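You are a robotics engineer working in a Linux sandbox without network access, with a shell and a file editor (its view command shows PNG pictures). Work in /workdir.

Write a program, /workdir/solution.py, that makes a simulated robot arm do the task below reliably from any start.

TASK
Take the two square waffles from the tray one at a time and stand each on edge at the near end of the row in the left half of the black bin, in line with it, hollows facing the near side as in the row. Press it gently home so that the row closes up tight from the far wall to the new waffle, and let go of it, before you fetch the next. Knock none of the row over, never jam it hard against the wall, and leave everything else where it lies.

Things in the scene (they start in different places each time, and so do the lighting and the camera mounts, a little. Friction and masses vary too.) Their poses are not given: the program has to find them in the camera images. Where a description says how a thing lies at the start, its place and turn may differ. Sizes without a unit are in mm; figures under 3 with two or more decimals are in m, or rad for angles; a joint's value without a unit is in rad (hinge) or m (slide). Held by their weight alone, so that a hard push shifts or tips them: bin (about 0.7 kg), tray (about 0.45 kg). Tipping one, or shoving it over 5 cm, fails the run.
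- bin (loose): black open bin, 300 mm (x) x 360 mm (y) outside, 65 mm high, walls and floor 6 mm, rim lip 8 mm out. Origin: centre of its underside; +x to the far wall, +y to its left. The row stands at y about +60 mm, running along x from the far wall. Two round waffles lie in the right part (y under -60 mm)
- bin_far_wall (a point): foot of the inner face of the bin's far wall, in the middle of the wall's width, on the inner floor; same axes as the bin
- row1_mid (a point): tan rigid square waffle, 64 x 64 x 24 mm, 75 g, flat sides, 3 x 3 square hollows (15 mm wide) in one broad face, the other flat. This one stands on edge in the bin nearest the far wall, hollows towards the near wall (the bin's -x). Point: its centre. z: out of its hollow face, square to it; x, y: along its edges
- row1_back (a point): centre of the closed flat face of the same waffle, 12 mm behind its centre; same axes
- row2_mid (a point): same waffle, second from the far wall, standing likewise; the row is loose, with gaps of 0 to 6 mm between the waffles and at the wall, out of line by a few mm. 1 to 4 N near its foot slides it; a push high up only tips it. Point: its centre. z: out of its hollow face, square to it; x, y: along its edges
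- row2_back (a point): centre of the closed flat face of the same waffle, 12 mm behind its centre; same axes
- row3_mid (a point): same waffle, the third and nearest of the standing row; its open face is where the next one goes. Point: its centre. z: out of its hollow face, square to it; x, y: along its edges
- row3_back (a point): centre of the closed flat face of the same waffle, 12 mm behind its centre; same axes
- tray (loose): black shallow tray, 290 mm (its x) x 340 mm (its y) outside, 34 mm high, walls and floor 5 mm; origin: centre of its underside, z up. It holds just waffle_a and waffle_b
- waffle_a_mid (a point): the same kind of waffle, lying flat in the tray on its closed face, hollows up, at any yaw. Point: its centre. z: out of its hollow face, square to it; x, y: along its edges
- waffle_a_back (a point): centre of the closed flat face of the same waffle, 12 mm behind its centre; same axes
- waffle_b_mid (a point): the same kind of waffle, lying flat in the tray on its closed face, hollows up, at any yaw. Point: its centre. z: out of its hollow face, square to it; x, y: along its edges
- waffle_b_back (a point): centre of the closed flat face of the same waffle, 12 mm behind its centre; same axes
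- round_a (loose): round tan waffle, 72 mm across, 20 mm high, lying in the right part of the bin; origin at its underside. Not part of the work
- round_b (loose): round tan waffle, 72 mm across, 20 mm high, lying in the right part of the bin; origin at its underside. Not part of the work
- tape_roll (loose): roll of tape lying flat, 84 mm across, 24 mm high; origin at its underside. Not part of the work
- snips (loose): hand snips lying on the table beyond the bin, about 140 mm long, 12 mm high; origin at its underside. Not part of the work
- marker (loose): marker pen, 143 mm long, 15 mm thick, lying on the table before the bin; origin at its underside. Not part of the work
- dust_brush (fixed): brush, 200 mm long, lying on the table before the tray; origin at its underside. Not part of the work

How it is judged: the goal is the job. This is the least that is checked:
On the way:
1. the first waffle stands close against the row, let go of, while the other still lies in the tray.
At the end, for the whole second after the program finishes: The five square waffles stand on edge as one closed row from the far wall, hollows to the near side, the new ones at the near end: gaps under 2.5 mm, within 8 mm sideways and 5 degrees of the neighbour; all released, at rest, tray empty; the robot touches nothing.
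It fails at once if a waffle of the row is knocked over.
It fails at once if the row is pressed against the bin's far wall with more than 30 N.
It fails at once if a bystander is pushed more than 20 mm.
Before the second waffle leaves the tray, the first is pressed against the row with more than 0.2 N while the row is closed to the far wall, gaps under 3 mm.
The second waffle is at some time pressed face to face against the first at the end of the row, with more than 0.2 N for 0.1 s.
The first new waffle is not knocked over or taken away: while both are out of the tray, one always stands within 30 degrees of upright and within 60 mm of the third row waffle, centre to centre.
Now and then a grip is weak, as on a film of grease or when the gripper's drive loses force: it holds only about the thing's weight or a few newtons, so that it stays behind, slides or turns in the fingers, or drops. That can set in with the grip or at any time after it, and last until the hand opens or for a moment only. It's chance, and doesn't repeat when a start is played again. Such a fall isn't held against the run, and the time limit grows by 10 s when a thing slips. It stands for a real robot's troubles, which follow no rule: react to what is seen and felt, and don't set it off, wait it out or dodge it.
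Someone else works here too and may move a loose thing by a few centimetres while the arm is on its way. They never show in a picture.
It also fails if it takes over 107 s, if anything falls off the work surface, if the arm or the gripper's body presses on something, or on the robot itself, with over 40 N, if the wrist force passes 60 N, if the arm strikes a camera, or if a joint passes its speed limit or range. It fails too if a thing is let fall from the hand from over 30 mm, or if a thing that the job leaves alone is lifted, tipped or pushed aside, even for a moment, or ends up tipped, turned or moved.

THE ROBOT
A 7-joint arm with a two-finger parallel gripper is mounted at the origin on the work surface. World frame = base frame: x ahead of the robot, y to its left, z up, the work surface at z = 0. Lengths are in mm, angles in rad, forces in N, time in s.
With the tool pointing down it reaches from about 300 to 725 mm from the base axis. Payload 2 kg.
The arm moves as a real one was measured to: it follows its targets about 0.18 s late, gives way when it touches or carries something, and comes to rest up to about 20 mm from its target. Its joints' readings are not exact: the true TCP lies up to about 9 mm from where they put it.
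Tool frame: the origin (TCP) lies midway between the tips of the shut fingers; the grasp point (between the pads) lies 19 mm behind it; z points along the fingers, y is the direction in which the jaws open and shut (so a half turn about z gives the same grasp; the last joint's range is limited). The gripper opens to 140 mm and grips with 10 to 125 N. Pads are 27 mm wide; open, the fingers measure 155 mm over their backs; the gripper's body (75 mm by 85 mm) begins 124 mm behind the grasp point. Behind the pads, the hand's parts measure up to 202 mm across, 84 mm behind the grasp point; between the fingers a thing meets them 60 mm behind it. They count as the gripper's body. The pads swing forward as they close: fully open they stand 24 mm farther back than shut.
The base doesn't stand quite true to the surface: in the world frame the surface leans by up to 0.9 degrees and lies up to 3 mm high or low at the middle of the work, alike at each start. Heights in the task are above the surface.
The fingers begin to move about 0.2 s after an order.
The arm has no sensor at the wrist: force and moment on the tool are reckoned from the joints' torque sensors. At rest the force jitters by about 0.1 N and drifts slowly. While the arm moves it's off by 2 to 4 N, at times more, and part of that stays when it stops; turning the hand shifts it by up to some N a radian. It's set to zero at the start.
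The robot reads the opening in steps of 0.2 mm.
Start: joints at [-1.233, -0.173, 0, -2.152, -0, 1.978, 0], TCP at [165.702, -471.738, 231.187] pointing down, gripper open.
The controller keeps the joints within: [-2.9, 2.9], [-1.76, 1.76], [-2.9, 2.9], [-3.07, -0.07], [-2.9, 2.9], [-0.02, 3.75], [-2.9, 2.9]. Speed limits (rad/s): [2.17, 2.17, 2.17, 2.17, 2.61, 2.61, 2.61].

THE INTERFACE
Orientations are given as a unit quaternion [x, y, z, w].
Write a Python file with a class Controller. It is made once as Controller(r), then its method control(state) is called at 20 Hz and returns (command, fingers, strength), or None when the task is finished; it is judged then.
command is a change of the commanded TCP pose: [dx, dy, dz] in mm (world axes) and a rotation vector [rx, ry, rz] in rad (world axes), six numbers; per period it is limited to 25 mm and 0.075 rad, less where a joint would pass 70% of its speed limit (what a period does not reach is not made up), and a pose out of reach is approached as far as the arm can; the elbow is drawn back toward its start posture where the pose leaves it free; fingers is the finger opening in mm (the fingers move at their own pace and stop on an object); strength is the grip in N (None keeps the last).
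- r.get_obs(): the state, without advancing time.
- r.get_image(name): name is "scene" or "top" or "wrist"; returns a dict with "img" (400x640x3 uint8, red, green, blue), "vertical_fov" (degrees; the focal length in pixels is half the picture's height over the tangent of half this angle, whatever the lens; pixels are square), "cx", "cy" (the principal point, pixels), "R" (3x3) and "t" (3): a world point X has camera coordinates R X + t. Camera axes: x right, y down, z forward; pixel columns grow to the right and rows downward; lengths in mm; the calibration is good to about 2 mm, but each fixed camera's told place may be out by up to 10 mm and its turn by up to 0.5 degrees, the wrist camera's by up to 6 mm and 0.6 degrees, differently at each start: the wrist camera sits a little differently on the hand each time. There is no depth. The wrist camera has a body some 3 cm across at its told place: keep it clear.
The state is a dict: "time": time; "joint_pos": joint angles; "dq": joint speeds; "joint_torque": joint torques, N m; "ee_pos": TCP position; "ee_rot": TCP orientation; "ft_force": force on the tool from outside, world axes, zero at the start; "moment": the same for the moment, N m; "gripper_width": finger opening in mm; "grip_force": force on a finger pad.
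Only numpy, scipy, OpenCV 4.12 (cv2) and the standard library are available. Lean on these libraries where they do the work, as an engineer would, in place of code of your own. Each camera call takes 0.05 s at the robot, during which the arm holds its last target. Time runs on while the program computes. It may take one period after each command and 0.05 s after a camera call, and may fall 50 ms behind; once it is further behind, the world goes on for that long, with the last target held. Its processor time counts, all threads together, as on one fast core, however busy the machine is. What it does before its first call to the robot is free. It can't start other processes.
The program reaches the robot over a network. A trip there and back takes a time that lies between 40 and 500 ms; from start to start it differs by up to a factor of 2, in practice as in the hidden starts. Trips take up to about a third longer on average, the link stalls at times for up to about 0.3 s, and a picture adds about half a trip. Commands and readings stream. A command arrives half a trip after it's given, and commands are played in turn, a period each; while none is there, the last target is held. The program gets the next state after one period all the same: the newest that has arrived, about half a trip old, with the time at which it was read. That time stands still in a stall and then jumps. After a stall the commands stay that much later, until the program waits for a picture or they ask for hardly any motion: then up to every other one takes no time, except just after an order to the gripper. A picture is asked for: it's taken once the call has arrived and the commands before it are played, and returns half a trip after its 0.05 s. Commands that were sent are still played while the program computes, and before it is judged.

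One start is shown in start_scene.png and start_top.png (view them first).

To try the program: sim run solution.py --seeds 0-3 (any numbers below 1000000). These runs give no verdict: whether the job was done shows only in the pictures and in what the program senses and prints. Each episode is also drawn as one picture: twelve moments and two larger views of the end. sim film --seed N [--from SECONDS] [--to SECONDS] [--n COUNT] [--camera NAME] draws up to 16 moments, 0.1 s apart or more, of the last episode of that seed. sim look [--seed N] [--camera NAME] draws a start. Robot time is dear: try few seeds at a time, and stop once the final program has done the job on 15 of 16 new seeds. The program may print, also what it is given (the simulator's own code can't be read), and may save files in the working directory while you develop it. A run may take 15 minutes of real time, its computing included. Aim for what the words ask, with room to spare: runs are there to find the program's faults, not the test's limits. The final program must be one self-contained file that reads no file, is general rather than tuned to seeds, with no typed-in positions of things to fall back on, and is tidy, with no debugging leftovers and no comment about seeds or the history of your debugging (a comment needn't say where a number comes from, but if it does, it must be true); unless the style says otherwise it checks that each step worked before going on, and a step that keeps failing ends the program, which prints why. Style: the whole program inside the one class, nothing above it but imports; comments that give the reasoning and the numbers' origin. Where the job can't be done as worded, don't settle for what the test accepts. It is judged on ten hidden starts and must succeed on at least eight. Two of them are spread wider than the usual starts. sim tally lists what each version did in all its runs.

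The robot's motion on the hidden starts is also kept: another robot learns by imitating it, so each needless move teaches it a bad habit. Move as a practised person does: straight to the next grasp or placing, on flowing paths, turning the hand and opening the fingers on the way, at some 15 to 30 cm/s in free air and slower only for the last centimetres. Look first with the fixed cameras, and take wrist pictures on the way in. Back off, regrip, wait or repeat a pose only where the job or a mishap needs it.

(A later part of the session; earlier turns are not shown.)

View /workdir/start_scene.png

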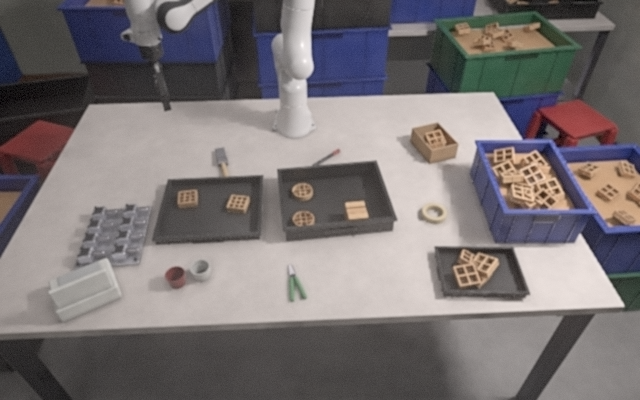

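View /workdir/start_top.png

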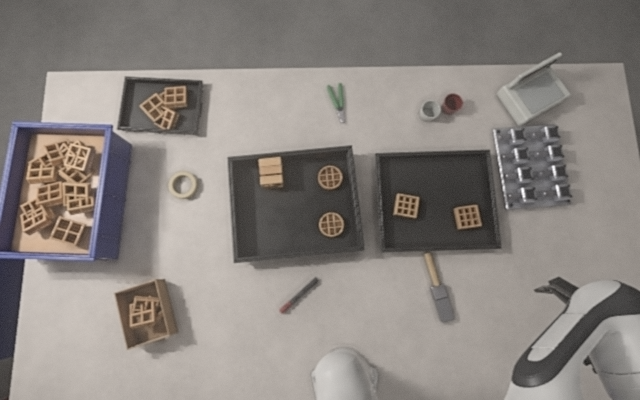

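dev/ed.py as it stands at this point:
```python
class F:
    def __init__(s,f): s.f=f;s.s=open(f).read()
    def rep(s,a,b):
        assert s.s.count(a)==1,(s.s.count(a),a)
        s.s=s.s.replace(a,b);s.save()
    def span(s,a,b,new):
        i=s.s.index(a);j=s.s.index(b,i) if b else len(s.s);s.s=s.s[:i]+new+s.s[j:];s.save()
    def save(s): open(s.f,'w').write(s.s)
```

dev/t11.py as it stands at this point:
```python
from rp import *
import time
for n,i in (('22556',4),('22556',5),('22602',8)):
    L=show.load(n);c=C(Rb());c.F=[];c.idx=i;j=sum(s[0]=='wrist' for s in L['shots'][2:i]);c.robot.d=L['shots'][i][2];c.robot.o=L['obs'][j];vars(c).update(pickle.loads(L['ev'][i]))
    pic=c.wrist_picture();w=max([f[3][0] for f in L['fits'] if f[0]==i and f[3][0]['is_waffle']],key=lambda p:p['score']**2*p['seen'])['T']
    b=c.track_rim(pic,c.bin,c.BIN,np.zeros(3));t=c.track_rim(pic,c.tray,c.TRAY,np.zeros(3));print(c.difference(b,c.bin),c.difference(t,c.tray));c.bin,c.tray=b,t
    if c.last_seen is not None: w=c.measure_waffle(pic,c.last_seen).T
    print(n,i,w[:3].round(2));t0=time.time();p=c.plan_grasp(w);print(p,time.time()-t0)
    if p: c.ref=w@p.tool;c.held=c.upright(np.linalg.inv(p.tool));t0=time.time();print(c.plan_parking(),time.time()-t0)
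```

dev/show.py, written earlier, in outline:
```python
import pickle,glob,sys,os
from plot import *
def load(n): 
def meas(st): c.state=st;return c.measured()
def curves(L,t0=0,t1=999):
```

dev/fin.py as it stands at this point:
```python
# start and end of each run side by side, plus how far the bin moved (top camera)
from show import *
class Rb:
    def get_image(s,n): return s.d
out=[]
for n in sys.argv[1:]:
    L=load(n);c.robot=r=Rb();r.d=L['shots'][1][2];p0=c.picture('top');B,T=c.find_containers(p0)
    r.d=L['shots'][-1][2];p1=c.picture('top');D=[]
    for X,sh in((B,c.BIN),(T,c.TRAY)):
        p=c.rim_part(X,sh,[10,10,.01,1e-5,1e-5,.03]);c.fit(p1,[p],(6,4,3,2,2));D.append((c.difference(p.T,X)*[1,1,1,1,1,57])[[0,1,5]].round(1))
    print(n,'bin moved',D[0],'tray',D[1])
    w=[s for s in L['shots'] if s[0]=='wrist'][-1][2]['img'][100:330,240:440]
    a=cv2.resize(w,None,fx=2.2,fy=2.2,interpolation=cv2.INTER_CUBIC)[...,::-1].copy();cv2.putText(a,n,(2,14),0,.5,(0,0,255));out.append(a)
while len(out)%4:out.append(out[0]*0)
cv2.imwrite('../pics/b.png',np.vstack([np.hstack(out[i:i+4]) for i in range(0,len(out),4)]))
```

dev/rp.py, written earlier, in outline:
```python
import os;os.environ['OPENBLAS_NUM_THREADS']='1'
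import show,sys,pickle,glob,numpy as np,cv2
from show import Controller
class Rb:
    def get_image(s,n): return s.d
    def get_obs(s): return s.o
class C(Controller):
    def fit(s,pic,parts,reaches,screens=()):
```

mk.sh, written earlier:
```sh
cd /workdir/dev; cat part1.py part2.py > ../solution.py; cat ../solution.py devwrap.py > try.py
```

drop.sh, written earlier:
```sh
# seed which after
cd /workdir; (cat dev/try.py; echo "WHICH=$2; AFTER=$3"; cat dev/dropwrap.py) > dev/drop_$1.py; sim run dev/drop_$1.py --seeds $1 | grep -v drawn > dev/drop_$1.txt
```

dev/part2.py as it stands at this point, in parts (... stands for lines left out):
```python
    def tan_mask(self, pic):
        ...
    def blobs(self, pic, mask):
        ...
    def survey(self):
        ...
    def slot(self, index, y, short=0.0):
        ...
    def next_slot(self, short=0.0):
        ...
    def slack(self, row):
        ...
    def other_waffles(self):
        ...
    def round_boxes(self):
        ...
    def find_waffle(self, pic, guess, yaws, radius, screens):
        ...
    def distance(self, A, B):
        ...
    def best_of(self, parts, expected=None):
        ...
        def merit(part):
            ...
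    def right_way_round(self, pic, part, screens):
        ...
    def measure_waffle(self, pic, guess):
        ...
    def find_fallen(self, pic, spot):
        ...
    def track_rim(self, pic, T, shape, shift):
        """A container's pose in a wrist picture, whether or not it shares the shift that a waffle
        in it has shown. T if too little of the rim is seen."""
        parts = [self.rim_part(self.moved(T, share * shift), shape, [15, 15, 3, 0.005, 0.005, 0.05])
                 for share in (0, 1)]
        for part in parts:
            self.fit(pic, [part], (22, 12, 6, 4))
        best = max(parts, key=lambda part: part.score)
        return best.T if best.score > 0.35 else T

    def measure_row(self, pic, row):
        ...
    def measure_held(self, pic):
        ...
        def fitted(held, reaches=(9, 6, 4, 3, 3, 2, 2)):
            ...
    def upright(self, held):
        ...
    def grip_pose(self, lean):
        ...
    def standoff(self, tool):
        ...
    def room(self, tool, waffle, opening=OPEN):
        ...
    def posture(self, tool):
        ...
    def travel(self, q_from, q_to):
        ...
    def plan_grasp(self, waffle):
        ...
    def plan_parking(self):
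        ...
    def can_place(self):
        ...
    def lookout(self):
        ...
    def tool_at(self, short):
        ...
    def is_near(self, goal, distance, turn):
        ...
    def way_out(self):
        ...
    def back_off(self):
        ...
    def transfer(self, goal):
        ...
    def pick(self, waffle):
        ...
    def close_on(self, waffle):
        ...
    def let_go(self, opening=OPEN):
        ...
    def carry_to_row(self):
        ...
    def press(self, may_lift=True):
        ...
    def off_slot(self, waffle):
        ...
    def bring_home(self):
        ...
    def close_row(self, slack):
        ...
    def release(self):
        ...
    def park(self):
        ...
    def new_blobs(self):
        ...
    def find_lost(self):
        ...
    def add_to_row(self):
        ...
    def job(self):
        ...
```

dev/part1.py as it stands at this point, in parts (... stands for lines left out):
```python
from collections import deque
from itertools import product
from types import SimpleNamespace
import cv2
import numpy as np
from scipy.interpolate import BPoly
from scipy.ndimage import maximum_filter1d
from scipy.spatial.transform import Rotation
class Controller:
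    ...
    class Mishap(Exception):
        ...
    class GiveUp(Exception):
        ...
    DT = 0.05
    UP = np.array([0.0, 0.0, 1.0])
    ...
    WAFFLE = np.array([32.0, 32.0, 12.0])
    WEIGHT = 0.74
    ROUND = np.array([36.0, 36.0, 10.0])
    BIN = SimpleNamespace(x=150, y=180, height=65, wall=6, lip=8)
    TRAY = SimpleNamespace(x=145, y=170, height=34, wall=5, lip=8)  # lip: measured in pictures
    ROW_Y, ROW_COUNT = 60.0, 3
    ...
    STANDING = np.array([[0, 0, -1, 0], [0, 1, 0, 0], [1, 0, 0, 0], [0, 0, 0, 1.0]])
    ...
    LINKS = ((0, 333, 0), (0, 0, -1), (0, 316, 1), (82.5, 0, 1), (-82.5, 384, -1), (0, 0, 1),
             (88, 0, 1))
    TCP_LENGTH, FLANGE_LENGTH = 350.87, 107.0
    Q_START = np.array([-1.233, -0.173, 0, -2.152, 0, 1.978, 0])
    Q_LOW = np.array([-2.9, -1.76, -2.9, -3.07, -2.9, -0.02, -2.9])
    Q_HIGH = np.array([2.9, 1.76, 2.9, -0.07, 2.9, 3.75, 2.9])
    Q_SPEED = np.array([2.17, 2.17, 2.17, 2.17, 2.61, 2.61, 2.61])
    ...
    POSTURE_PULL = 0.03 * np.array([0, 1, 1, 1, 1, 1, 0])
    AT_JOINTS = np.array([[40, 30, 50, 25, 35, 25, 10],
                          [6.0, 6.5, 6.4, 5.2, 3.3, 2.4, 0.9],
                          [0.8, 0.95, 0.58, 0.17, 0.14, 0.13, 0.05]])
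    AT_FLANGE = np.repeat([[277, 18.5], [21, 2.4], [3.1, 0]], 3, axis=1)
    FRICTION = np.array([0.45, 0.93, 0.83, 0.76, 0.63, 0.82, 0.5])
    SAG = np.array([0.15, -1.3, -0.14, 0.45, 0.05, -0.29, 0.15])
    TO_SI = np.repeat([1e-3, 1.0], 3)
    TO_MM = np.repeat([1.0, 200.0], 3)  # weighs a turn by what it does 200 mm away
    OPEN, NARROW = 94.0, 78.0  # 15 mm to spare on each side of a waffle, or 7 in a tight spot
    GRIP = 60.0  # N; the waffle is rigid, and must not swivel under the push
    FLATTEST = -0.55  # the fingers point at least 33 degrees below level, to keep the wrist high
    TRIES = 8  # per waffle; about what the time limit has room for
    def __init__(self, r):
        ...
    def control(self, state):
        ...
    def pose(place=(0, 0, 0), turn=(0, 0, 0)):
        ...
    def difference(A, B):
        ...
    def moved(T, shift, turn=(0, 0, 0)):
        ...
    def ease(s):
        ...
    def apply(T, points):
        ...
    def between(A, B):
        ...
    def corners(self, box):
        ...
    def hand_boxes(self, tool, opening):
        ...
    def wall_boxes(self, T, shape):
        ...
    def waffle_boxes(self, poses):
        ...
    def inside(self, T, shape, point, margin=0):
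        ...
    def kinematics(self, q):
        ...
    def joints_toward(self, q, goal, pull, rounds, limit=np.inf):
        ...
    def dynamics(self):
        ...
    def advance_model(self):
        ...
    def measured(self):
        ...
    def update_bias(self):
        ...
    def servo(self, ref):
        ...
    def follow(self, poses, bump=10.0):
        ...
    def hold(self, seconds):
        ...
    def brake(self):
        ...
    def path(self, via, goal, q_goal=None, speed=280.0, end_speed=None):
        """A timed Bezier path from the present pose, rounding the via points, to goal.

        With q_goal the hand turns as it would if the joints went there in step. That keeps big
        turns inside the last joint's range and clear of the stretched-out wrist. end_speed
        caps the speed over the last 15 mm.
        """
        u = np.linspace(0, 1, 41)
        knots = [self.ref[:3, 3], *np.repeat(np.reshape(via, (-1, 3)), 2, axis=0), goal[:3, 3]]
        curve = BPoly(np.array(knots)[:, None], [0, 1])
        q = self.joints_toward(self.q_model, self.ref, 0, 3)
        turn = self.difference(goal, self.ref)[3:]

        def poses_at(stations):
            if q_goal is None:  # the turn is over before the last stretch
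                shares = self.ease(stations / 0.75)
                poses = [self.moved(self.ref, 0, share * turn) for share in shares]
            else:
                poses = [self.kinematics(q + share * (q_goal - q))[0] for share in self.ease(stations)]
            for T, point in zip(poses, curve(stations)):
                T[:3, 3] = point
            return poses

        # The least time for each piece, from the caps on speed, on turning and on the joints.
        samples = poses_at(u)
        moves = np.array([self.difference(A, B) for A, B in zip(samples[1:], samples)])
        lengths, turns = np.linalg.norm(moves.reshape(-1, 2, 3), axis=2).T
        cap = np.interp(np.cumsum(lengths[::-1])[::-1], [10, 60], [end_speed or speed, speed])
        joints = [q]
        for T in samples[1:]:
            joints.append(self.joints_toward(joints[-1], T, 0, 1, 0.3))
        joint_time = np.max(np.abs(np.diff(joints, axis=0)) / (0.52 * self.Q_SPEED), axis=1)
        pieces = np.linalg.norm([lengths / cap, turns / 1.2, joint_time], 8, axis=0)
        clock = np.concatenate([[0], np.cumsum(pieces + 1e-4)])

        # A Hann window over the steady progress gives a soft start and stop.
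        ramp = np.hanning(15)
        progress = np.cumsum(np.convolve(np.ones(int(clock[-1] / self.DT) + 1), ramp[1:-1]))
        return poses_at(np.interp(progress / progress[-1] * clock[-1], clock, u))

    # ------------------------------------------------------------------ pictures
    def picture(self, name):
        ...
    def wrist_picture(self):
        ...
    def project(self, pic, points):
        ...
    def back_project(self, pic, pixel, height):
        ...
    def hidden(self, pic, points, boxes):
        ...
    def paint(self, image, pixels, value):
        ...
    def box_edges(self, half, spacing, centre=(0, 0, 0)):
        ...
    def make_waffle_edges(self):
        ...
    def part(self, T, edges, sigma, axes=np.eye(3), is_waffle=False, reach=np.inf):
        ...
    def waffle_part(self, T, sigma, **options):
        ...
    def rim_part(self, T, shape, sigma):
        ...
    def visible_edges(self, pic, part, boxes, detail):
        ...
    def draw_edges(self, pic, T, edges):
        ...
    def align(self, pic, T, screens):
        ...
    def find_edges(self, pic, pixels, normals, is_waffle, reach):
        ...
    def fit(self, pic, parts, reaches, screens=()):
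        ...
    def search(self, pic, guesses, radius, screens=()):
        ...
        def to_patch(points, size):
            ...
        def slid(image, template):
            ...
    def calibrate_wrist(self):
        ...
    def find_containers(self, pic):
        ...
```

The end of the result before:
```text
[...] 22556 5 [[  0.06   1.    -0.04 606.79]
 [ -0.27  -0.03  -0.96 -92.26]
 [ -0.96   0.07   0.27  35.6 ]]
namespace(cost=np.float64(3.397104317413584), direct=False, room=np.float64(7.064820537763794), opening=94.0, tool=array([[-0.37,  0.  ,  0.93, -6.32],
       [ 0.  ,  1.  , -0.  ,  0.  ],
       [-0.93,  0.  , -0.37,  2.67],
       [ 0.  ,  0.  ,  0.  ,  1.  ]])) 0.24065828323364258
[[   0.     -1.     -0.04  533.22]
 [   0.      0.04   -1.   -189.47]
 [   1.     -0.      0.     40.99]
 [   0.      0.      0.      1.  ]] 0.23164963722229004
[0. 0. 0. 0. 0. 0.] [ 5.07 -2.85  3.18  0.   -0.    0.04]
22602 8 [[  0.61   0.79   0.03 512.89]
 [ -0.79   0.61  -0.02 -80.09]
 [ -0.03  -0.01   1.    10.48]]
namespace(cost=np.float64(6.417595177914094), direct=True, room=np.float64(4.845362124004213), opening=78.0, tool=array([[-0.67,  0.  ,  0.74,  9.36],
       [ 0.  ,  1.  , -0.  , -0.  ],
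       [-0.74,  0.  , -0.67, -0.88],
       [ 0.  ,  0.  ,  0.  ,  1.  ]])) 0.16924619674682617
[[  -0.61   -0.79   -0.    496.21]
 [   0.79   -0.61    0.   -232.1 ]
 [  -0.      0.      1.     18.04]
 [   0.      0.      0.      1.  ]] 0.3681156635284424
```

```bash
cd /workdir/dev; python - <<'E'
from ed import F
f=F('part2.py')
f.rep("""        parts = [self.rim_part(self.moved(T, share * shift), shape, [15, 15, 3, 0.005, 0.005, 0.05])
""","""        turn = 0.05 if np.linalg.norm(shift) > 20 else 0.01  # a part of the rim tells it poorly
        parts = [self.rim_part(self.moved(T, share * shift), shape, [15, 15, 3, 0.005, 0.005, turn])
""")
E
sh mk.sh; python t11.py | grep -B1 '^22'; sh drop.sh 17 1 1.4 & sh drop.sh 18 2 0.9 & sh drop.sh 20 1 0.5 & sh drop.sh 21 2 1.3 & wait; cat drop_1[78].txt drop_2[01].txt
```

```text
[14.92 -5.79 -4.18  0.    0.   -0.04] [-12.75  -2.18   0.64  -0.     0.    -0.02]
22556 4 [[ -0.01  -1.     0.08 601.45]
--
[0. 0. 0. 0. 0. 0.] [-3.77 12.27  0.55 -0.01 -0.   -0.01]
22556 5 [[  0.06   1.    -0.04 606.79]
--
[0. 0. 0. 0. 0. 0.] [ 4.89 -2.86  3.17  0.   -0.    0.04]
22602 8 [[  0.61   0.79   0.03 512.89]
seed 17: ran (14.88 s, 1.2 s of it while the program computed)
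  peaks (forces smoothed over 0.04 s; joint_speed as a share of its limit): {'wrist_N': 3.36, 'joint_speed': 0.48}
  printed:
    FORCED DROP at 7.6 [ 532. -102.  158.]
    At 8.7 s the waffle slipped out of the fingers.
    Stopped: the waffle lies where the fingers cannot get at it
    log 22812_8007
1 run
seed 18: ran (42.2 s, 1.83 s of it while the program computed)
  peaks (forces smoothed over 0.04 s; joint_speed as a share of its limit): {'wrist_N': 3.88, 'joint_speed': 0.52}
  printed:
    DBG press t 12.7 meet 8.0 over 0.5 past -0.3 felt 4.3
    DBG pressed True 0.3 [-1.5 -0.8 -0.9  0.3]
    DBG released 0.75 [-4.1 -1.1 -0.5  0.3]
    FORCED DROP at 20.8 [ 524. -124.  139.]
    At 21.7 s the waffle slipped out of the fingers.
    DBG press t 38.1 meet 0.5 over 0.4 past -0.2 felt 2.5
    DBG pressed True 0.3 [-1.6 -0.7 -1.3  0.3]
    DBG released 0.81 [-1.3 -1.3  0.1  0.4]
    DBG final 0.86 [ 0.1  2.   1.9  1.5 -0.9] [56.8 61.5 60.  60.1 60.1]
    Done: 5 waffles stand in a closed row.
    log 22929_8006
1 run
seed 20: ran (36.88 s, 1.82 s of it while the program computed)
  peaks (forces smoothed over 0.04 s; joint_speed as a share of its limit): {'wrist_N': 4.79, 'joint_speed': 0.54}
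  printed:
    FORCED DROP at 5.7 [ 578. -297.   80.]
    At 6.6 s the waffle slipped out of the fingers.
    DBG press t 20.3 meet 9.4 over 0.2 past 0.8 felt 5.0
    DBG pressed True 2.4 [-2.8 -1.4 -1.7  0.3]
    DBG released 0.56 [-1.5  1.   0.6  0.4]
    DBG press t 32.9 meet -0.4 over 0.3 past -1.3 felt 2.4
    DBG pressed True 0.5 [-2.6 -1.5 -0.8  0.1]
    DBG released 0.69 [-2.3 -2.5  0.5  0.2]
    DBG final 0.75 [-0.9  1.8  1.3  1.6 -0.6] [60.8 58.6 56.5 60.8 58.2]
    Done: 5 waffles stand in a closed row.
    log 22904_8002
1 run
seed 21: ran (48.51 s, 2.1 s of it while the program computed)
  peaks (forces smoothed over 0.04 s; joint_speed as a share of its limit): {'wrist_N': 8.52, 'joint_speed': 0.54}
  printed:
    DBG press t 11.9 meet 2.2 over 3.1 past 4.4 felt 2.0
    DBG pressed True 0.9 [ 2.6 -1.8 -2.6  0.4]
    DBG released 0.68 [ 1.1 -2.2 -0.9  1.5]
    FORCED DROP at 20.1 [565.  -4. 156.]
    At 21.1 s the waffle slipped out of the fingers.
    DBG press t 44.2 meet -4.2 over 0.7 past 0.1 felt 2.1
    DBG pressed True 0.7 [ 2.5 -0.2 -1.7  0.3]
    DBG released 0.67 [ 1.9 -1.  -0.9  1.7]
    DBG final 0.72 [ 2.4  1.7  1.3  1.4 -0.6] [61.5 61.2 56.5 58.2 60. ]
    Done: 5 waffles stand in a closed row.
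    log 22951_8000
1 run
```

```bash
cd /workdir/dev; python -c "
from show import *
K=dict(z=1.0,cols=5,crop=(slice(20,400),slice(130,510)))
L=load('22812');shots(L,sel=[3,4,5,6,7],**K);a=cv2.imread('../pics/b.png')
L=load('22951');shots(L,sel=[3,4,5,7,8,9,10,11,12,13,14,15,16,17,18],**K);b=cv2.imread('../pics/b.png')
cv2.imwrite('../pics/b.png',np.vstack([a,b]))"; python fin.py 22929 22904 22951 >/dev/null 2>&1 </dev/null --help; true
```

View /workdir/pics/b.png

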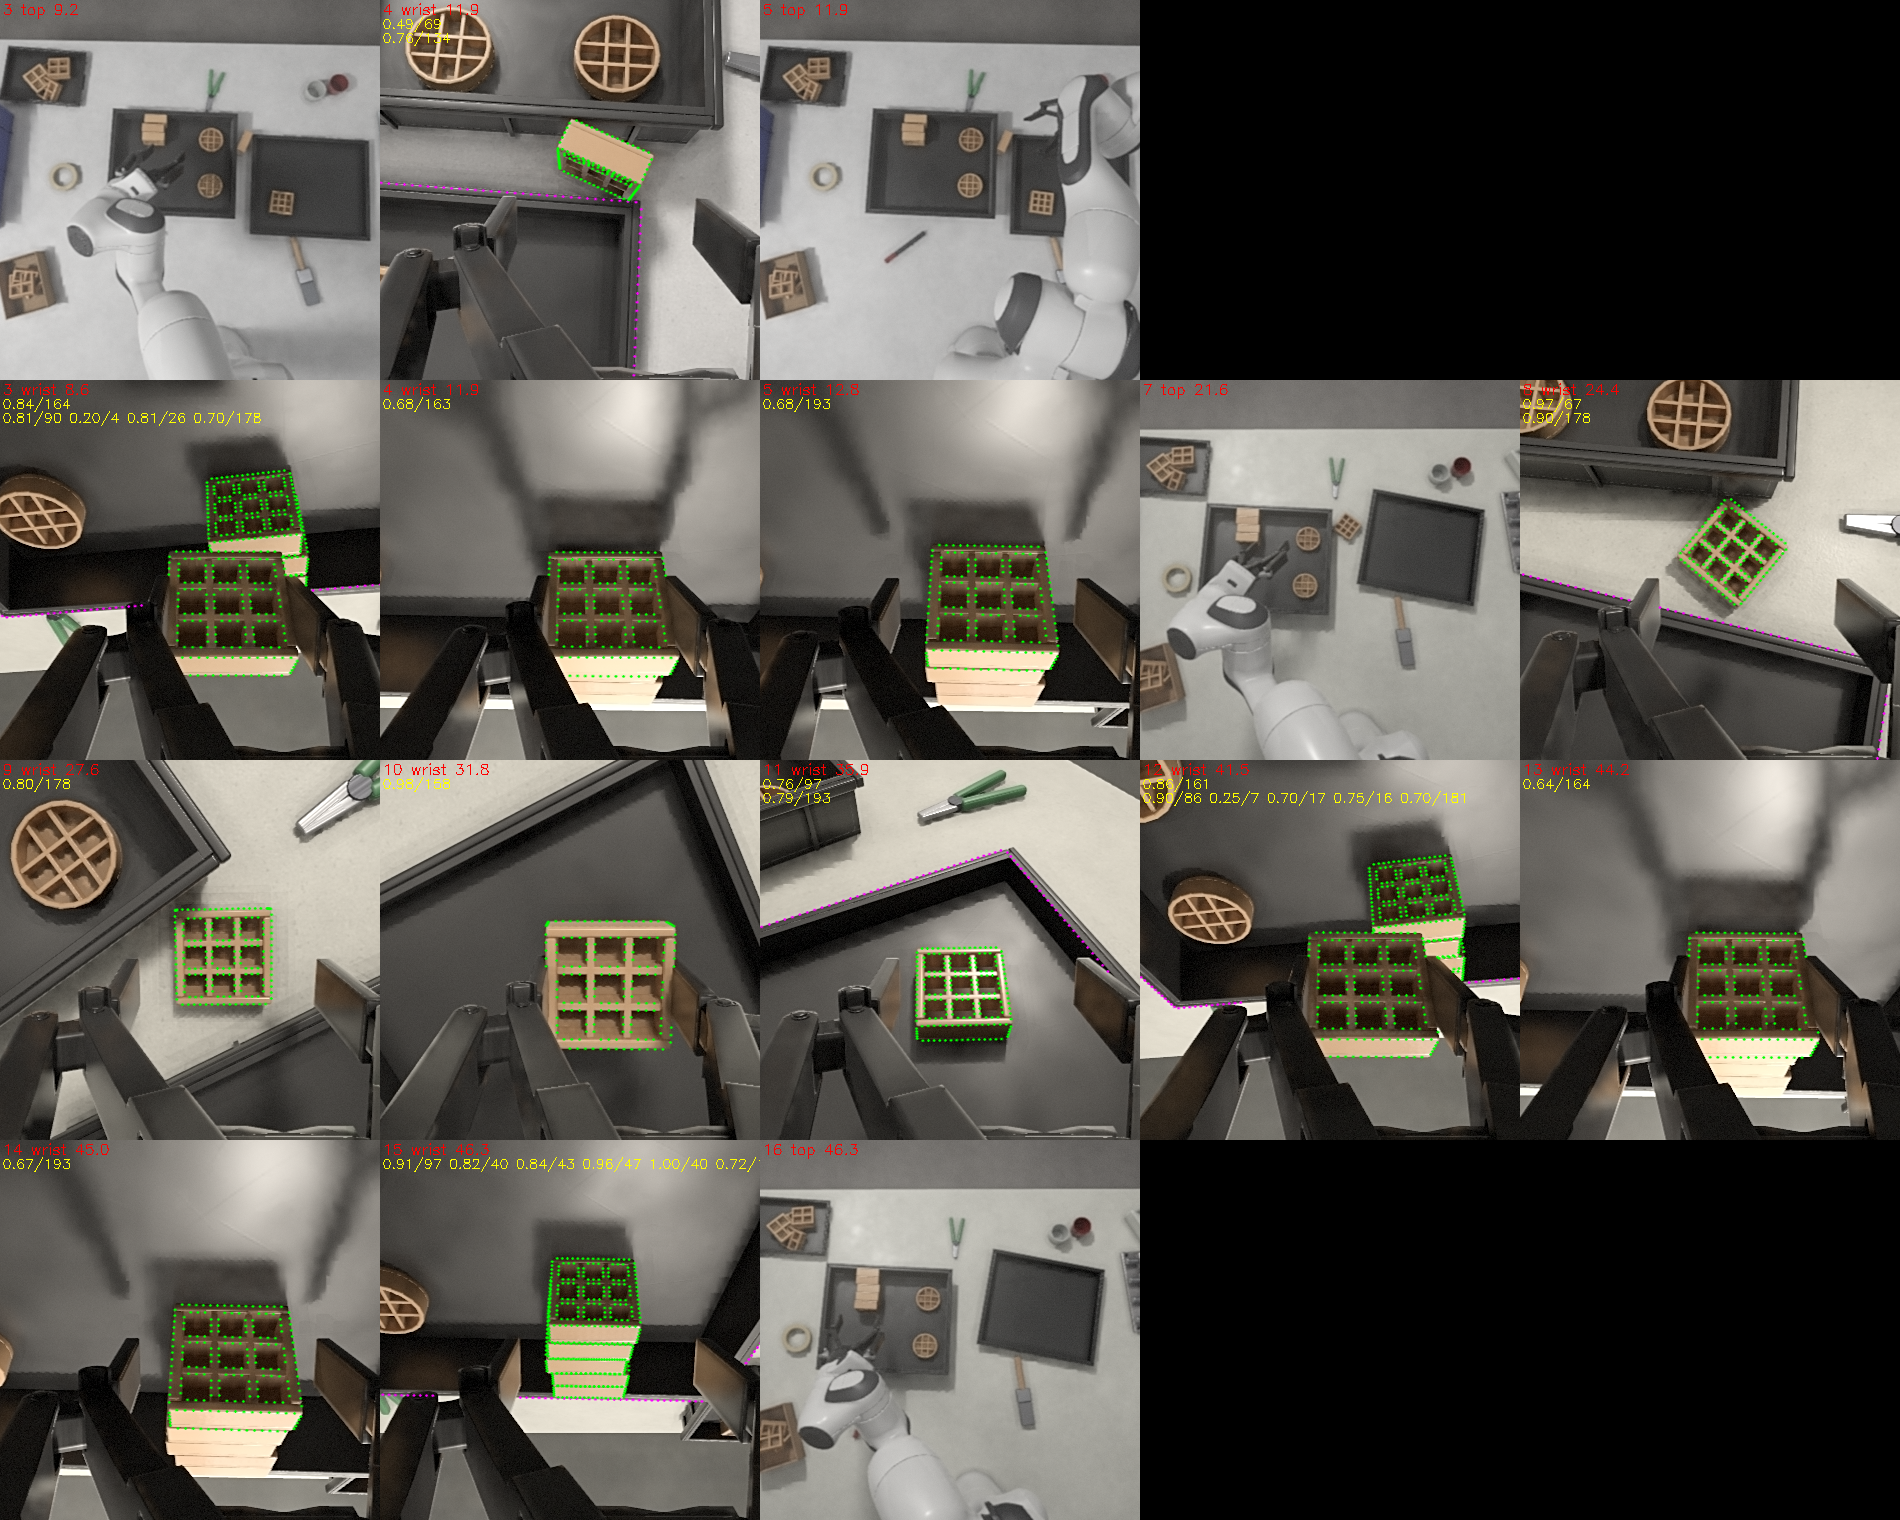

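```bash
cd /workdir/dev; cat > sl.py <<'E'
from rp import *
D={'21379':(9.6,-4.3,5.4),'21380':(7.2,.4,4.3),'21388':(9.5,.4,4.1),'21455':(2.3,-3.2,3.7),'21525':(9.3,-2.2,4.3),'21607':(8.8,2.2,2),'21516':(9.5,-1.4,5.6),'21587':(4.4,4.6,2.2),'22111':(7.7,.5,4),'22256':(5.2,-5.8,5),'22138':(9,-2.5,5.6),'22172':(7.7,-2.1,5.7),'22650':(9.7,-2.5,6.6),'22929':(8,-.3,4.3),'22659':(8.9,.3,2.7),'22904':(9.4,.8,5),'22951':(2.2,4.4,2)}
for n,(meet,past,felt) in D.items():
    L=show.load(n);c=C(Rb());c.F=[];c.idx=1;c.robot.d=L['shots'][1][2];c.survey();top=c.slack(c.row);B=c.bin
    c.robot.d=L['shots'][-1][2];pic=c.picture('top');row=[c.slot(i,c.row[min(i,2)][1,3]) for i in range(5)]
    parts=[c.rim_part(B,c.BIN,[3,3,.1,1e-4,1e-4,.01])]+[c.waffle_part(B@T,[3,4,.1,1e-4,1e-4,.02]) for T in row];c.fit(pic,parts,(3,2,2))
    r=[c.between(parts[0].T,p.T) for p in parts[1:]]
    f=[f for f in L['fits'] if len(f[3])==4 and f[0]>1];i=f[0][0];P=max([x for x in f if x[0]==i],key=lambda x:x[3][-1]['score'])[3]
    print(n,'top %.1f wrist %.1f diff %5.1f past %4.1f felt %.1f'%(top,meet,top-meet,past,felt),'| pitch %.1f z %.1f'%(np.degrees(P[0]['T'][2,0]),P[0]['T'][2,3]),'| end top slack',np.round([c.slack(r[:k+1]) for k in range(5)],1))
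E
python sl.py
```

```text
21379 top 9.1 wrist 9.6 diff  -0.5 past -4.3 felt 5.4 | pitch 0.5 z -0.1 | end top slack [-1.1 -2.7 -1.5  3.9  1.2]
21380 top 8.8 wrist 7.2 diff   1.6 past  0.4 felt 4.3 | pitch -0.1 z 3.5 | end top slack [-0.4  0.6  5.1  1.8  1. ]
21388 top 11.0 wrist 9.5 diff   1.5 past  0.4 felt 4.1 | pitch 0.1 z 3.1 | end top slack [-0.2  1.5  1.5  3.   2.7]
21455 top 6.6 wrist 2.3 diff   4.3 past -3.2 felt 3.7 | pitch 0.6 z -1.8 | end top slack [-2.3  1.1 -0.  -2.9  1.9]
21525 top 9.5 wrist 9.3 diff   0.2 past -2.2 felt 4.3 | pitch 0.5 z 2.8 | end top slack [-0.7 -0.9 -1.4 -3.6  1.8]
21607 top 10.2 wrist 8.8 diff   1.4 past  2.2 felt 2.0 | pitch 0.0 z 3.3 | end top slack [-2.3 -0.5  0.9  2.2  3.3]
21516 top 11.0 wrist 9.5 diff   1.5 past -1.4 felt 5.6 | pitch -0.0 z 3.5 | end top slack [-0.2  1.3  1.9 -1.   1.7]
21587 top 9.9 wrist 4.4 diff   5.5 past  4.6 felt 2.2 | pitch 1.3 z 3.2 | end top slack [-0.7 -1.6  1.8  3.1  1.9]
22111 top 8.9 wrist 7.7 diff   1.2 past  0.5 felt 4.0 | pitch 0.2 z 4.5 | end top slack [-0.7 -2.   1.   2.8 -5.1]
22256 top 7.4 wrist 5.2 diff   2.2 past -5.8 felt 5.0 | pitch 2.6 z -4.3 | end top slack [-0.7 -2.5  1.7  1.5 -2.3]
22138 top 10.7 wrist 9.0 diff   1.7 past -2.5 felt 5.6 | pitch 1.0 z 2.3 | end top slack [-1.2 -2.4  2.6  3.1 -2.3]
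22172 top 10.1 wrist 7.7 diff   2.4 past -2.1 felt 5.7 | pitch 0.4 z -1.4 | end top slack [-0.8 -2.7  1.3  2.  -1.9]
22650 top 10.6 wrist 9.7 diff   0.9 past -2.5 felt 6.6 | pitch 0.4 z 3.2 | end top slack [-1.4 -2.   1.4  2.1  1. ]
22929 top 10.0 wrist 8.0 diff   2.0 past -0.3 felt 4.3 | pitch 0.1 z 3.9 | end top slack [-0.2  1.1  2.5  3.9  1.4]
22659 top 10.0 wrist 8.9 diff   1.1 past  0.3 felt 2.7 | pitch -0.1 z 3.5 | end top slack [-0.5 -2.7  1.   2.  -3. ]
22904 top 10.2 wrist 9.4 diff   0.8 past  0.8 felt 5.0 | pitch 0.3 z 3.8 | end top slack [-1.  -2.6  0.2 -1.3  2.3]
22951 top 5.1 wrist 2.2 diff   2.9 past  4.4 felt 2.0 | pitch -0.1 z 2.2 | end top slack [-1.6  0.7  2.   2.4  2.7]
```

```bash
cd /workdir/dev; cat > sl2.py <<'E'
from rp import *
D={'21379':(-4.3,-3),'21380':(.4,.4),'21388':(.4,.7),'21455':(-3.2,-7.6),'21525':(-2.2,-1.2),'21516':(-1.4,-.3),'21587':(4.6,1.8),'22111':(.5,.3),'22256':(-5.8,-8.8),'22138':(-2.5,-3.4),'22172':(-2.1,None),'22650':(-2.5,-.1),'22929':(-.3,-.2),'22659':(.3,-.1),'22904':(.8,-1.3),'22951':(4.4,.1)}
SG=(.015,.005,.002,.0005);res=[]
class C2(C):
    def rim_part(s,T,sh,sig):
        if sig[3]==.015: sig=[*sig[:3],s.sg,s.sg,sig[5]]
        return C.rim_part(s,T,sh,sig)
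for n,P in D.items():
    L=show.load(n);c=C2(Rb());looks={}
    for f in L['fits']:
        if f[0]>1 and len(f[3]) in(4,5): looks.setdefault(len(f[3]),f[0])
    for i,past in zip(looks.values(),P):
        if past is None: continue
        j=sum(s[0]=='wrist' for s in L['shots'][2:i]);c.robot.d=L['shots'][i][2];c.robot.o=L['obs'][j];o=[]
        t=L['shots'][i][1];mk=[k['mark'] for k in L['ticks'] if k['st']['time']>t+1.6][0]
        for c.sg in SG:
            vars(c).update(pickle.loads(L['ev'][i]));c.F=[];c.idx=i
            c.bin=c.pose(c.bin[:3,3],(0,0,np.arctan2(c.bin[1,0],c.bin[0,0])))
            pic=c.wrist_picture();c.measure_held(pic);sc=c.measure_row(pic,c.row);m=c.slack(c.row)
            d=c.difference(c.tool_at(min(m,0)),mk);o.append((past-d[0],m,d[2],sc))
        res.append(o);print(n,i,' | '.join('past %5.1f meet %4.1f dz %4.1f %.2f'%x for x in o))
res=np.array(res);print(res[:,:,0].mean(0),res[:,:,0].std(0),res[:,:,3].mean(0))
E
python sl2.py
```

```text
21379 3 past  -4.3 meet  9.6 dz  0.5 0.72 | past  -4.8 meet  9.9 dz  0.4 0.72 | past  -5.1 meet 10.5 dz  0.7 0.76 | past  -5.4 meet 10.7 dz  0.7 0.76
21379 7 past  -6.0 meet  0.5 dz -1.7 0.71 | past  -5.1 meet  1.6 dz  0.2 0.78 | past -10.1 meet  4.2 dz -1.8 0.74 | past -11.2 meet  4.7 dz -2.2 0.73
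21380 3 past   0.4 meet  7.2 dz  0.5 0.72 | past   0.2 meet  7.2 dz  0.3 0.72 | past  -0.6 meet  7.2 dz -0.3 0.70 | past  -1.9 meet  7.8 dz -0.8 0.68
21380 7 past   0.4 meet -0.2 dz  0.5 0.66 | past   0.3 meet -0.2 dz  0.4 0.67 | past  -2.6 meet  1.4 dz -1.1 0.66 | past  -1.6 meet -1.0 dz -1.4 0.66
21388 3 past   0.4 meet  9.5 dz  0.5 0.83 | past   0.0 meet  9.7 dz  0.3 0.83 | past  -3.8 meet 11.4 dz -1.4 0.79 | past   2.1 meet  8.8 dz  1.5 0.76
21388 7 past   0.7 meet  1.1 dz  0.5 0.85 | past   0.4 meet  1.2 dz  0.4 0.85 | past  -0.8 meet  1.8 dz -0.1 0.84 | past   2.9 meet -0.1 dz  1.9 0.83
21455 3 past  -3.2 meet  2.3 dz  0.5 0.65 | past  -4.1 meet  2.9 dz  0.3 0.66 | past  -5.7 meet  4.2 dz  0.1 0.65 | past  -6.5 meet  4.8 dz -0.1 0.66
21455 8 past  -6.5 meet -0.4 dz -0.7 0.64 | past  -7.8 meet -1.7 dz -1.8 0.65 | past  -7.8 meet -0.8 dz -1.7 0.64 | past  -7.9 meet -0.0 dz -1.7 0.65
21525 3 past  -2.1 meet  9.4 dz  0.6 0.82 | past  -3.8 meet 10.4 dz  0.1 0.84 | past  -6.3 meet 11.9 dz -0.9 0.86 | past  -4.6 meet 10.9 dz -0.1 0.85
21525 8 past  -1.1 meet -0.5 dz  0.5 0.84 | past  -2.1 meet  0.4 dz -0.0 0.84 | past  -1.4 meet  0.7 dz  1.1 0.83 | past  -1.5 meet  0.9 dz  1.3 0.83
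21516 3 past  -1.4 meet  9.5 dz  0.5 0.85 | past  -1.6 meet  9.5 dz  0.3 0.85 | past  -6.5 meet 12.5 dz -1.5 0.88 | past  -8.1 meet 13.3 dz -2.3 0.82
21516 7 past  -0.4 meet  0.6 dz  0.5 0.85 | past  -0.6 meet  0.6 dz  0.3 0.85 | past  -5.4 meet  3.5 dz -1.3 0.81 | past   0.1 meet  1.4 dz  1.8 0.85
21587 3 past   4.7 meet  4.4 dz  0.5 0.83 | past   4.7 meet  5.2 dz  1.4 0.79 | past   0.7 meet  7.0 dz -0.6 0.83 | past   0.8 meet  6.9 dz -0.5 0.81
21587 7 past   1.8 meet  0.2 dz  0.5 0.83 | past   1.3 meet  0.6 dz  0.4 0.82 | past   2.2 meet  0.7 dz  1.7 0.79 | past   0.3 meet  1.5 dz  0.8 0.78
22111 6 past   0.5 meet  7.7 dz  0.5 0.73 | past  -0.1 meet  8.0 dz  0.3 0.74 | past   1.4 meet  4.8 dz -1.4 0.68 | past   1.1 meet  4.5 dz -1.9 0.67
22111 10 past   0.2 meet -0.0 dz  0.4 0.76 | past  -0.2 meet  0.2 dz  0.3 0.75 | past  -1.9 meet -0.9 dz -1.5 0.73 | past  -2.3 meet -0.5 dz -1.9 0.72
22256 3 past  -5.8 meet  5.2 dz  0.5 0.64 | past  -3.2 meet  7.7 dz  4.8 0.67 | past  -3.4 meet  4.8 dz  2.0 0.59 | past  -5.4 meet  5.7 dz  1.0 0.59
22256 10 past  -9.2 meet -3.3 dz -0.0 0.66 | past  -9.4 meet  1.1 dz  1.4 0.56 | past -14.6 meet  3.2 dz -0.7 0.56 | past -13.2 meet  1.7 dz -0.9 0.58
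22138 6 past  -2.3 meet  8.8 dz  0.5 0.75 | past  -3.6 meet  9.6 dz  0.1 0.74 | past  -6.8 meet 11.4 dz -1.1 0.73 | past  -7.1 meet 11.5 dz -1.3 0.72
22138 12 past  -0.7 meet -0.0 dz  2.4 0.69 | past   0.0 meet -1.8 dz  3.4 0.73 | past  -1.1 meet -3.4 dz  2.4 0.72 | past  -3.2 meet  0.3 dz  0.9 0.72
22172 3 past  -2.1 meet  7.7 dz  0.5 0.64 | past -10.4 meet 12.8 dz -2.1 0.65 | past  -8.2 meet 13.2 dz  0.1 0.68 | past  -9.6 meet 13.7 dz -0.6 0.67
22650 6 past  -2.6 meet  9.7 dz -0.1 0.67 | past  -5.5 meet 11.6 dz -0.8 0.70 | past  -5.8 meet  8.9 dz -3.1 0.65 | past  -6.5 meet  9.1 dz -3.5 0.64
22650 10 past  -0.1 meet -0.8 dz -0.0 0.67 | past  -0.3 meet -0.5 dz -0.2 0.68 | past  -4.4 meet  1.9 dz -2.2 0.68 | past  -3.3 meet -0.2 dz -2.9 0.65
22929 3 past  -0.3 meet  7.9 dz -0.0 0.85 | past  -0.7 meet  8.1 dz -0.2 0.85 | past  -2.7 meet  8.9 dz -1.3 0.87 | past  -4.8 meet  9.7 dz -2.3 0.82
22929 10 past  -0.3 meet  0.6 dz -0.0 0.84 | past  -0.7 meet  0.9 dz -0.2 0.85 | past  -1.3 meet -2.4 dz -1.6 0.85 | past  -2.0 meet -3.2 dz -2.3 0.78
22659 3 past   0.3 meet  8.8 dz  0.0 0.75 | past   0.2 meet  8.8 dz -0.2 0.75 | past  -5.6 meet 12.4 dz -2.2 0.70 | past  -7.0 meet 13.2 dz -2.6 0.67
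22659 10 past  -0.0 meet -0.2 dz  0.0 0.69 | past  -0.1 meet -0.0 dz -0.0 0.68 | past  -0.8 meet  0.5 dz -0.2 0.68 | past  -1.7 meet  1.0 dz -0.6 0.69
22904 6 past   0.8 meet  9.4 dz -0.0 0.79 | past   0.3 meet  9.8 dz -0.2 0.79 | past   1.4 meet  7.1 dz -1.7 0.85 | past  -1.4 meet  9.1 dz -2.3 0.83
22904 10 past  -1.3 meet -0.4 dz -0.0 0.81 | past  -1.6 meet -0.5 dz -0.3 0.82 | past  -3.3 meet -0.7 dz -1.9 0.81 | past  -3.8 meet -0.4 dz -2.3 0.82
22951 3 past   4.4 meet  2.2 dz  0.0 0.70 | past   4.3 meet  2.2 dz -0.0 0.70 | past   4.2 meet  2.2 dz -0.2 0.69 | past   4.1 meet  2.3 dz -0.3 0.69
22951 12 past  -1.8 meet -1.0 dz -1.4 0.65 | past  -0.2 meet -3.8 dz -0.3 0.71 | past  -0.3 meet -0.4 dz -0.3 0.73 | past  -0.2 meet -0.5 dz -0.3 0.72
[-1.19 -1.74 -3.44 -3.5 ] [2.89 3.36 3.88 4.07] [0.75 0.75 0.74 0.73]
```

```bash
cd /workdir/dev; cat > mv.py <<'E'
from show import *
for p in sorted(glob.glob('../data/run_2[12]*')):
    L=pickle.load(open(p,'rb'));o=[]
    for i,(nm,t,d) in enumerate(L['shots'][:-2]):
        if i<2 or nm!='wrist':continue
        a,b=pickle.loads(L['ev'][i]),pickle.loads(L['ev'][i+1]) if i+1<len(L['ev']) else None
        if not a['holding'] and a.get('last_seen') is not None and a['ref'][1,3]<0:
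            w=max([f[3][0] for f in L['fits'] if f[0]==i and f[3][0]['is_waffle']],key=lambda p:p['score']**2*p['seen'])['T'];o.append('w%.0f'%np.linalg.norm((w-a['last_seen'])[:2,3]))
        elif b and a['holding'] and a['ref'][2,3]>80: o.append('b%.0f'%np.linalg.norm((a['bin']-b['bin'])[:2,3]))
    print(p[12:17],*o)
E
python mv.py
cat > flipwrap.py <<'E'

Logged = Controller
class Controller(Logged):
    done = False
    def add_to_row(s):
        if not s.done and not s.waiting:
            s.done = True
            yield from s.pick(s.last_seen)
            opts = []
            for k in range(8):
                W = s.tray @ s.pose((0, 0, 85), (0, 0, k * np.pi / 4)) @ s.pose(turn=(0, -0.5, 0)) @ s.STANDING
                t = W @ np.linalg.inv(s.held); q, c = s.posture(t); opts.append((c + s.travel(s.q_model, q), t))
            yield from s.transfer(min(opts, key=lambda o: o[0])[1])
            yield from s.let_go(); s.last_seen = None; print('FORCED FLIP', s.state['time'])
            yield from s.follow(s.path([], s.moved(s.ref, 80 * s.UP)))
        yield from Logged.add_to_row(s)
E
cd ..; cat dev/try.py dev/flipwrap.py > dev/flip.py; sim run dev/flip.py --seeds 22 | grep -v drawn
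```

```text
21172 w15 b10 w14 b1
21183 w24 b15 w15 b1
21202 w11 b7 w3 b10
21205 w9 b11 w19 b2
21379 w11 b7 w3 b6
21380 w5 b4 w4 b0
21388 w6 b7 w7 b1
21455 w2 b9 w17 w2 b5 b10
21516 w9 b3 w15 b1
21525 w2 b8 w20 b1
21587 w12 b9 w15 b3
21607 w16 b9 b0 b3
22111 w9 w5 b3 w12 b0
22138 w10 b11 w8 w6 b1
22172 w9 b4 w15 b4 b0 b0 b0 b0
22256 w16 b2 w7 b7 b0 b0 b2 b0 b4
22556 w18
22602 w14 b1 w16
22650 w10 w3 b14 w7 b2
22659 w20 b7 w4 b15
22812 w19
22904 w11 w3 b10 w3 b0
22929 w14 b1 w15 w8 b0
22951 w17 b11 w6 w2 w8 b1
seed 22: ran (23.32 s, 0.5 s of it while the program computed)
  peaks (forces smoothed over 0.04 s; joint_speed as a share of its limit): {'wrist_N': 6.65, 'joint_speed': 0.58}
  printed:
    DBG press t 12.2 meet 9.2 over 0.1 past -3.8 felt 7.0
    DBG pressed True 2.2 [-7.  -1.8 -2.2  0.4]
    DBG released 0.69 [-6.9 -1.  -1.   0.3]
    Stopped: the arm cannot follow its path
    log 23206_12996
1 run
```

```bash
cd /workdir/dev; cat > t12.py <<'E'
from show import *
L=load('23206');K=L['ticks']
for k in K[-60::5]: print('%.1f'%k['st']['time'],k['ref'][:3,3].round(),k['ref'][:3,2],k['qt'],c.difference(k['ref'],k['model'])[:3].round())
vars(c).update(pickle.loads(L['ev'][-1]));c.held=np.linalg.inv(c.grip_pose(np.radians(48)));print(c.q_model)
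for k in range(8):
    W = c.tray @ c.pose((0, 0, 85), (0, 0, k * np.pi / 4)) @ c.pose(turn=(0, -0.5, 0)) @ c.STANDING
    t = W @ np.linalg.inv(c.held); q, co = c.posture(t);print(k,t[:3,2],q,co,c.travel(c.q_model,q))
E
python t12.py
```

```text
18.5 [ 597. -200.   20.] [ 0.2  -0.72 -0.67] [ 0.15  0.42 -0.17 -2.16 -1.26  2.37 -0.78] [-0.  1. -0.]
18.8 [ 597. -200.   20.] [ 0.2  -0.72 -0.67] [ 0.15  0.42 -0.18 -2.16 -1.26  2.38 -0.78] [-0.  1. -0.]
18.9 [ 597. -200.   24.] [ 0.2  -0.72 -0.67] [ 0.16  0.37 -0.18 -2.19 -1.25  2.35 -0.81] [-1.  1.  0.]
19.3 [ 597. -200.   63.] [ 0.16 -0.72 -0.68] [ 0.16  0.28 -0.16 -2.15 -1.07  2.25 -0.99] [-0. -0.  5.]
19.5 [ 595. -202.  111.] [-0.01 -0.68 -0.74] [ 0.11  0.45 -0.13 -1.81 -0.74  2.   -1.25] [-0. -2.  0.]
19.8 [ 591. -205.  134.] [-0.2  -0.57 -0.8 ] [ 0.05  0.56 -0.12 -1.5  -0.49  1.74 -1.42] [-1.  0. -2.]
20.0 [ 586. -209.  145.] [-0.34 -0.41 -0.84] [-0.04  0.7  -0.12 -1.18 -0.31  1.51 -1.53] [ 1.  2. -2.]
20.3 [ 582. -213.  151.] [-0.43 -0.23 -0.88] [-0.15  0.84 -0.11 -0.89 -0.16  1.31 -1.6 ] [ 0.  1. -1.]
20.5 [ 577. -217.  155.] [-0.46 -0.03 -0.89] [-0.27  1.02 -0.08 -0.56 -0.03  1.12 -1.61] [-1.  1. -2.]
20.7 [ 573. -221.  157.] [-0.43  0.16 -0.89] [-0.4   1.12 -0.02 -0.38  0.09  1.02 -1.56] [-1.  3.  4.]
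21.0 [ 569. -225.  158.] [-0.37  0.33 -0.87] [-0.53  1.08  0.06 -0.43  0.21  1.01 -1.51] [-2.  2.  4.]
21.3 [ 564. -228.  158.] [-0.26  0.49 -0.83] [-0.58  1.35  0.09 -0.14  0.28  0.86 -1.46] [ 5. -2.  5.]
[ 0.13  0.32 -0.06 -2.17 -1.15  2.24 -0.88]
0 [ 0.93 -0.14 -0.34] [-0.58  0.21 -0.07 -2.7   2.58  2.12 -2.9 ] inf 1.42735929495151
1 [ 0.76  0.56 -0.34] [-1.08  0.53  0.12 -2.14  1.34  1.91 -2.62] 0.5900957021806277 0.9550958468403674
2 [ 0.14  0.93 -0.33] [-1.06  1.21  0.32 -0.94  0.59  1.27 -2.3 ] 2.3493607872610136 0.6676216272265681
3 [-0.56  0.76 -0.32] [-0.71  1.51  0.16 -0.25  0.26  0.67 -2.64] inf 0.8865137391522105
4 [-0.94  0.14 -0.32] [-0.27  1.5  -0.1  -0.23 -0.15  0.63  2.83] inf 1.4232477975260722
5 [-0.76 -0.56 -0.33] [ 0.07  1.53 -0.38 -0.35 -0.44  0.93  2.24] inf 1.1943769943317997
6 [-0.15 -0.93 -0.34] [ 0.27  0.67 -0.19 -1.89 -1.08  1.8   2.52] 0.5543149980244668 1.3042153150581106
7 [ 0.55 -0.76 -0.34] [-0.09  0.27  0.02 -2.59 -2.17  2.09  2.89] inf 1.443647008543766
```

```bash
cd /workdir/dev; cat > tr.py <<'E'
import os;os.environ['OPENBLAS_NUM_THREADS']='1'
from show import *
from multiprocessing import Pool
def rnd(c,g):
    while 1:
        p=[g.uniform(380,680),g.uniform(-430,400),g.uniform(20,110)]
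        T=c.pose(p,(0,0,g.uniform(-np.pi,np.pi)))@c.grip_pose(np.radians(g.choice([0,20,45,48,48,48])));q,co=c.posture(T)
        if co<1.5 and np.hypot(*p[:2])<720: return T,q
def one(seed):
    g=np.random.default_rng(seed);c=Controller(None);A,qa=rnd(c,g)
    while 1:
        B,qb=rnd(c,g)
        if seed%2 or np.linalg.norm((A-B)[:2,3])<130:break
    c.q_target=qa.copy();c.q_model=qa.copy();c.ref=A;c.history.extend([A]*12);c.holding=True;t=0;err=0;rot=0;q4=-9;sp=0
    c.state=dict(time=-2,ft_force=np.zeros(3),gripper_width=62)
    try:
        for gen in (c.hold(.5),c.transfer(B)):
          for _ in gen:
            t+=.05;d=c.difference(c.ref,c.history[-1]);err=max(err,np.linalg.norm(d[:3]));rot=max(rot,np.linalg.norm(d[3:]));q4=max(q4,c.q_model[3])
    except Exception as e: err=99
    return seed,err,rot,q4,t,np.abs(c.q_model-qb).max(),np.linalg.norm(c.difference(B,c.history[-1])*c.TO_MM)
R=np.array(Pool(8).map(one,range(240)))
bad=(R[:,1]>15)|(R[:,6]>8)|(R[:,2]>.2);print('bad',bad.sum(),'of',len(R),'elbow>-0.6:',(R[:,3]>-.6).sum(),'time',np.percentile(R[:,4],[50,90,100]));print(R[bad])
E
python tr.py
```

```text
bad 4 of 240 elbow>-0.6: 3 time [3.45 5.6  6.55]
[[ 52.    33.97   0.35  -0.48   6.     0.04  10.05]
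 [179.    15.66   0.02  -0.86   2.75   0.15   2.65]
 [183.    22.25   0.26  -0.55   5.75   0.01   3.2 ]
 [238.    99.     0.41  -0.5    4.75   0.51 183.56]]
```

```bash
cd /workdir/dev; cat > e12.py <<'E'
from ed import F
f=F('part1.py')
f.span("        def poses_at(stations):","        # A Hann window",'''        def poses_at(stations, swing):
            points = curve(stations)
            if q_goal is None:  # the turn is over before the last stretch
                shares = self.ease(stations / 0.75)
                poses = [self.moved(self.ref, 0, share * turn) for share in shares]
            else:
                shares = self.ease(stations)
                poses = [self.kinematics(q + share * (q_goal - q))[0] for share in shares]
                arc = np.array(poses)[:, :2, 3]
                points[:, :2] += swing * (arc - arc[0] - np.outer(shares, arc[-1] - arc[0]))
            for T, point in zip(poses, points):
                T[:3, 3] = point
            return poses

        # Where a big turn far out would stretch the elbow, the hand swings in as the joints would.
        for swing in (0, 0.5, 1):
            samples, joints = poses_at(u, swing), [q]
            for T in samples[1:]:
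                joints.append(self.joints_toward(joints[-1], T, 0, 1, 0.3))
            elbow = np.array(joints)[:, 3]
            if elbow.max() < max(-1.1, elbow[0], elbow[-1]) + 0.1:
                break

        # The least time for each piece, from the caps on speed, on turning and on the joints.
        moves = np.array([self.difference(A, B) for A, B in zip(samples[1:], samples)])
        lengths, turns = np.linalg.norm(moves.reshape(-1, 2, 3), axis=2).T
        cap = np.interp(np.cumsum(lengths[::-1])[::-1], [10, 60], [end_speed or speed, speed])
        joint_time = np.max(np.abs(np.diff(joints, axis=0)) / (0.52 * self.Q_SPEED), axis=1)
        pieces = np.linalg.norm([lengths / cap, turns / 1.2, joint_time], 8, axis=0)
        clock = np.concatenate([[0], np.cumsum(pieces + 1e-4)])

''')
f.rep("clock[-1], clock, u))","clock[-1], clock, u), swing)")
E
python e12.py; sh mk.sh; python tr.py; cd ..; cat dev/try.py dev/flipwrap.py > dev/flip.py; sim run dev/flip.py --seeds 22 | grep -v drawn
```

```text
bad 1 of 240 elbow>-0.6: 1 time [3.45 5.46 6.55]
[[238.    99.     0.41  -0.5    4.75   0.51 183.56]]
seed 22: ran (54.24 s, 1.9 s of it while the program computed)
  peaks (forces smoothed over 0.04 s; joint_speed as a share of its limit): {'wrist_N': 6.71, 'joint_speed': 0.62}
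  printed:
    DBG press t 12.1 meet 9.3 over 0.1 past -3.8 felt 6.4
    DBG pressed True 1.7 [-6.6 -1.9 -1.9  0.2]
    DBG released 0.73 [-6.2 -1.8 -1.2  0.2]
    FORCED FLIP 22.9417
    DBG press t 49.8 meet 1.5 over 0.4 past -3.3 felt 3.2
    DBG pressed True 0.2 [-4.7 -0.5 -1.1  0. ]
    DBG released 0.73 [-5.7  0.   0.2  0.4]
    DBG final 0.84 [0.1 2.5 2.2 2.7 1.4] [62.2 62.3 64.4 63.4 66. ]
    Done: 5 waffles stand in a closed row.
    log 23545_14062
1 run
```

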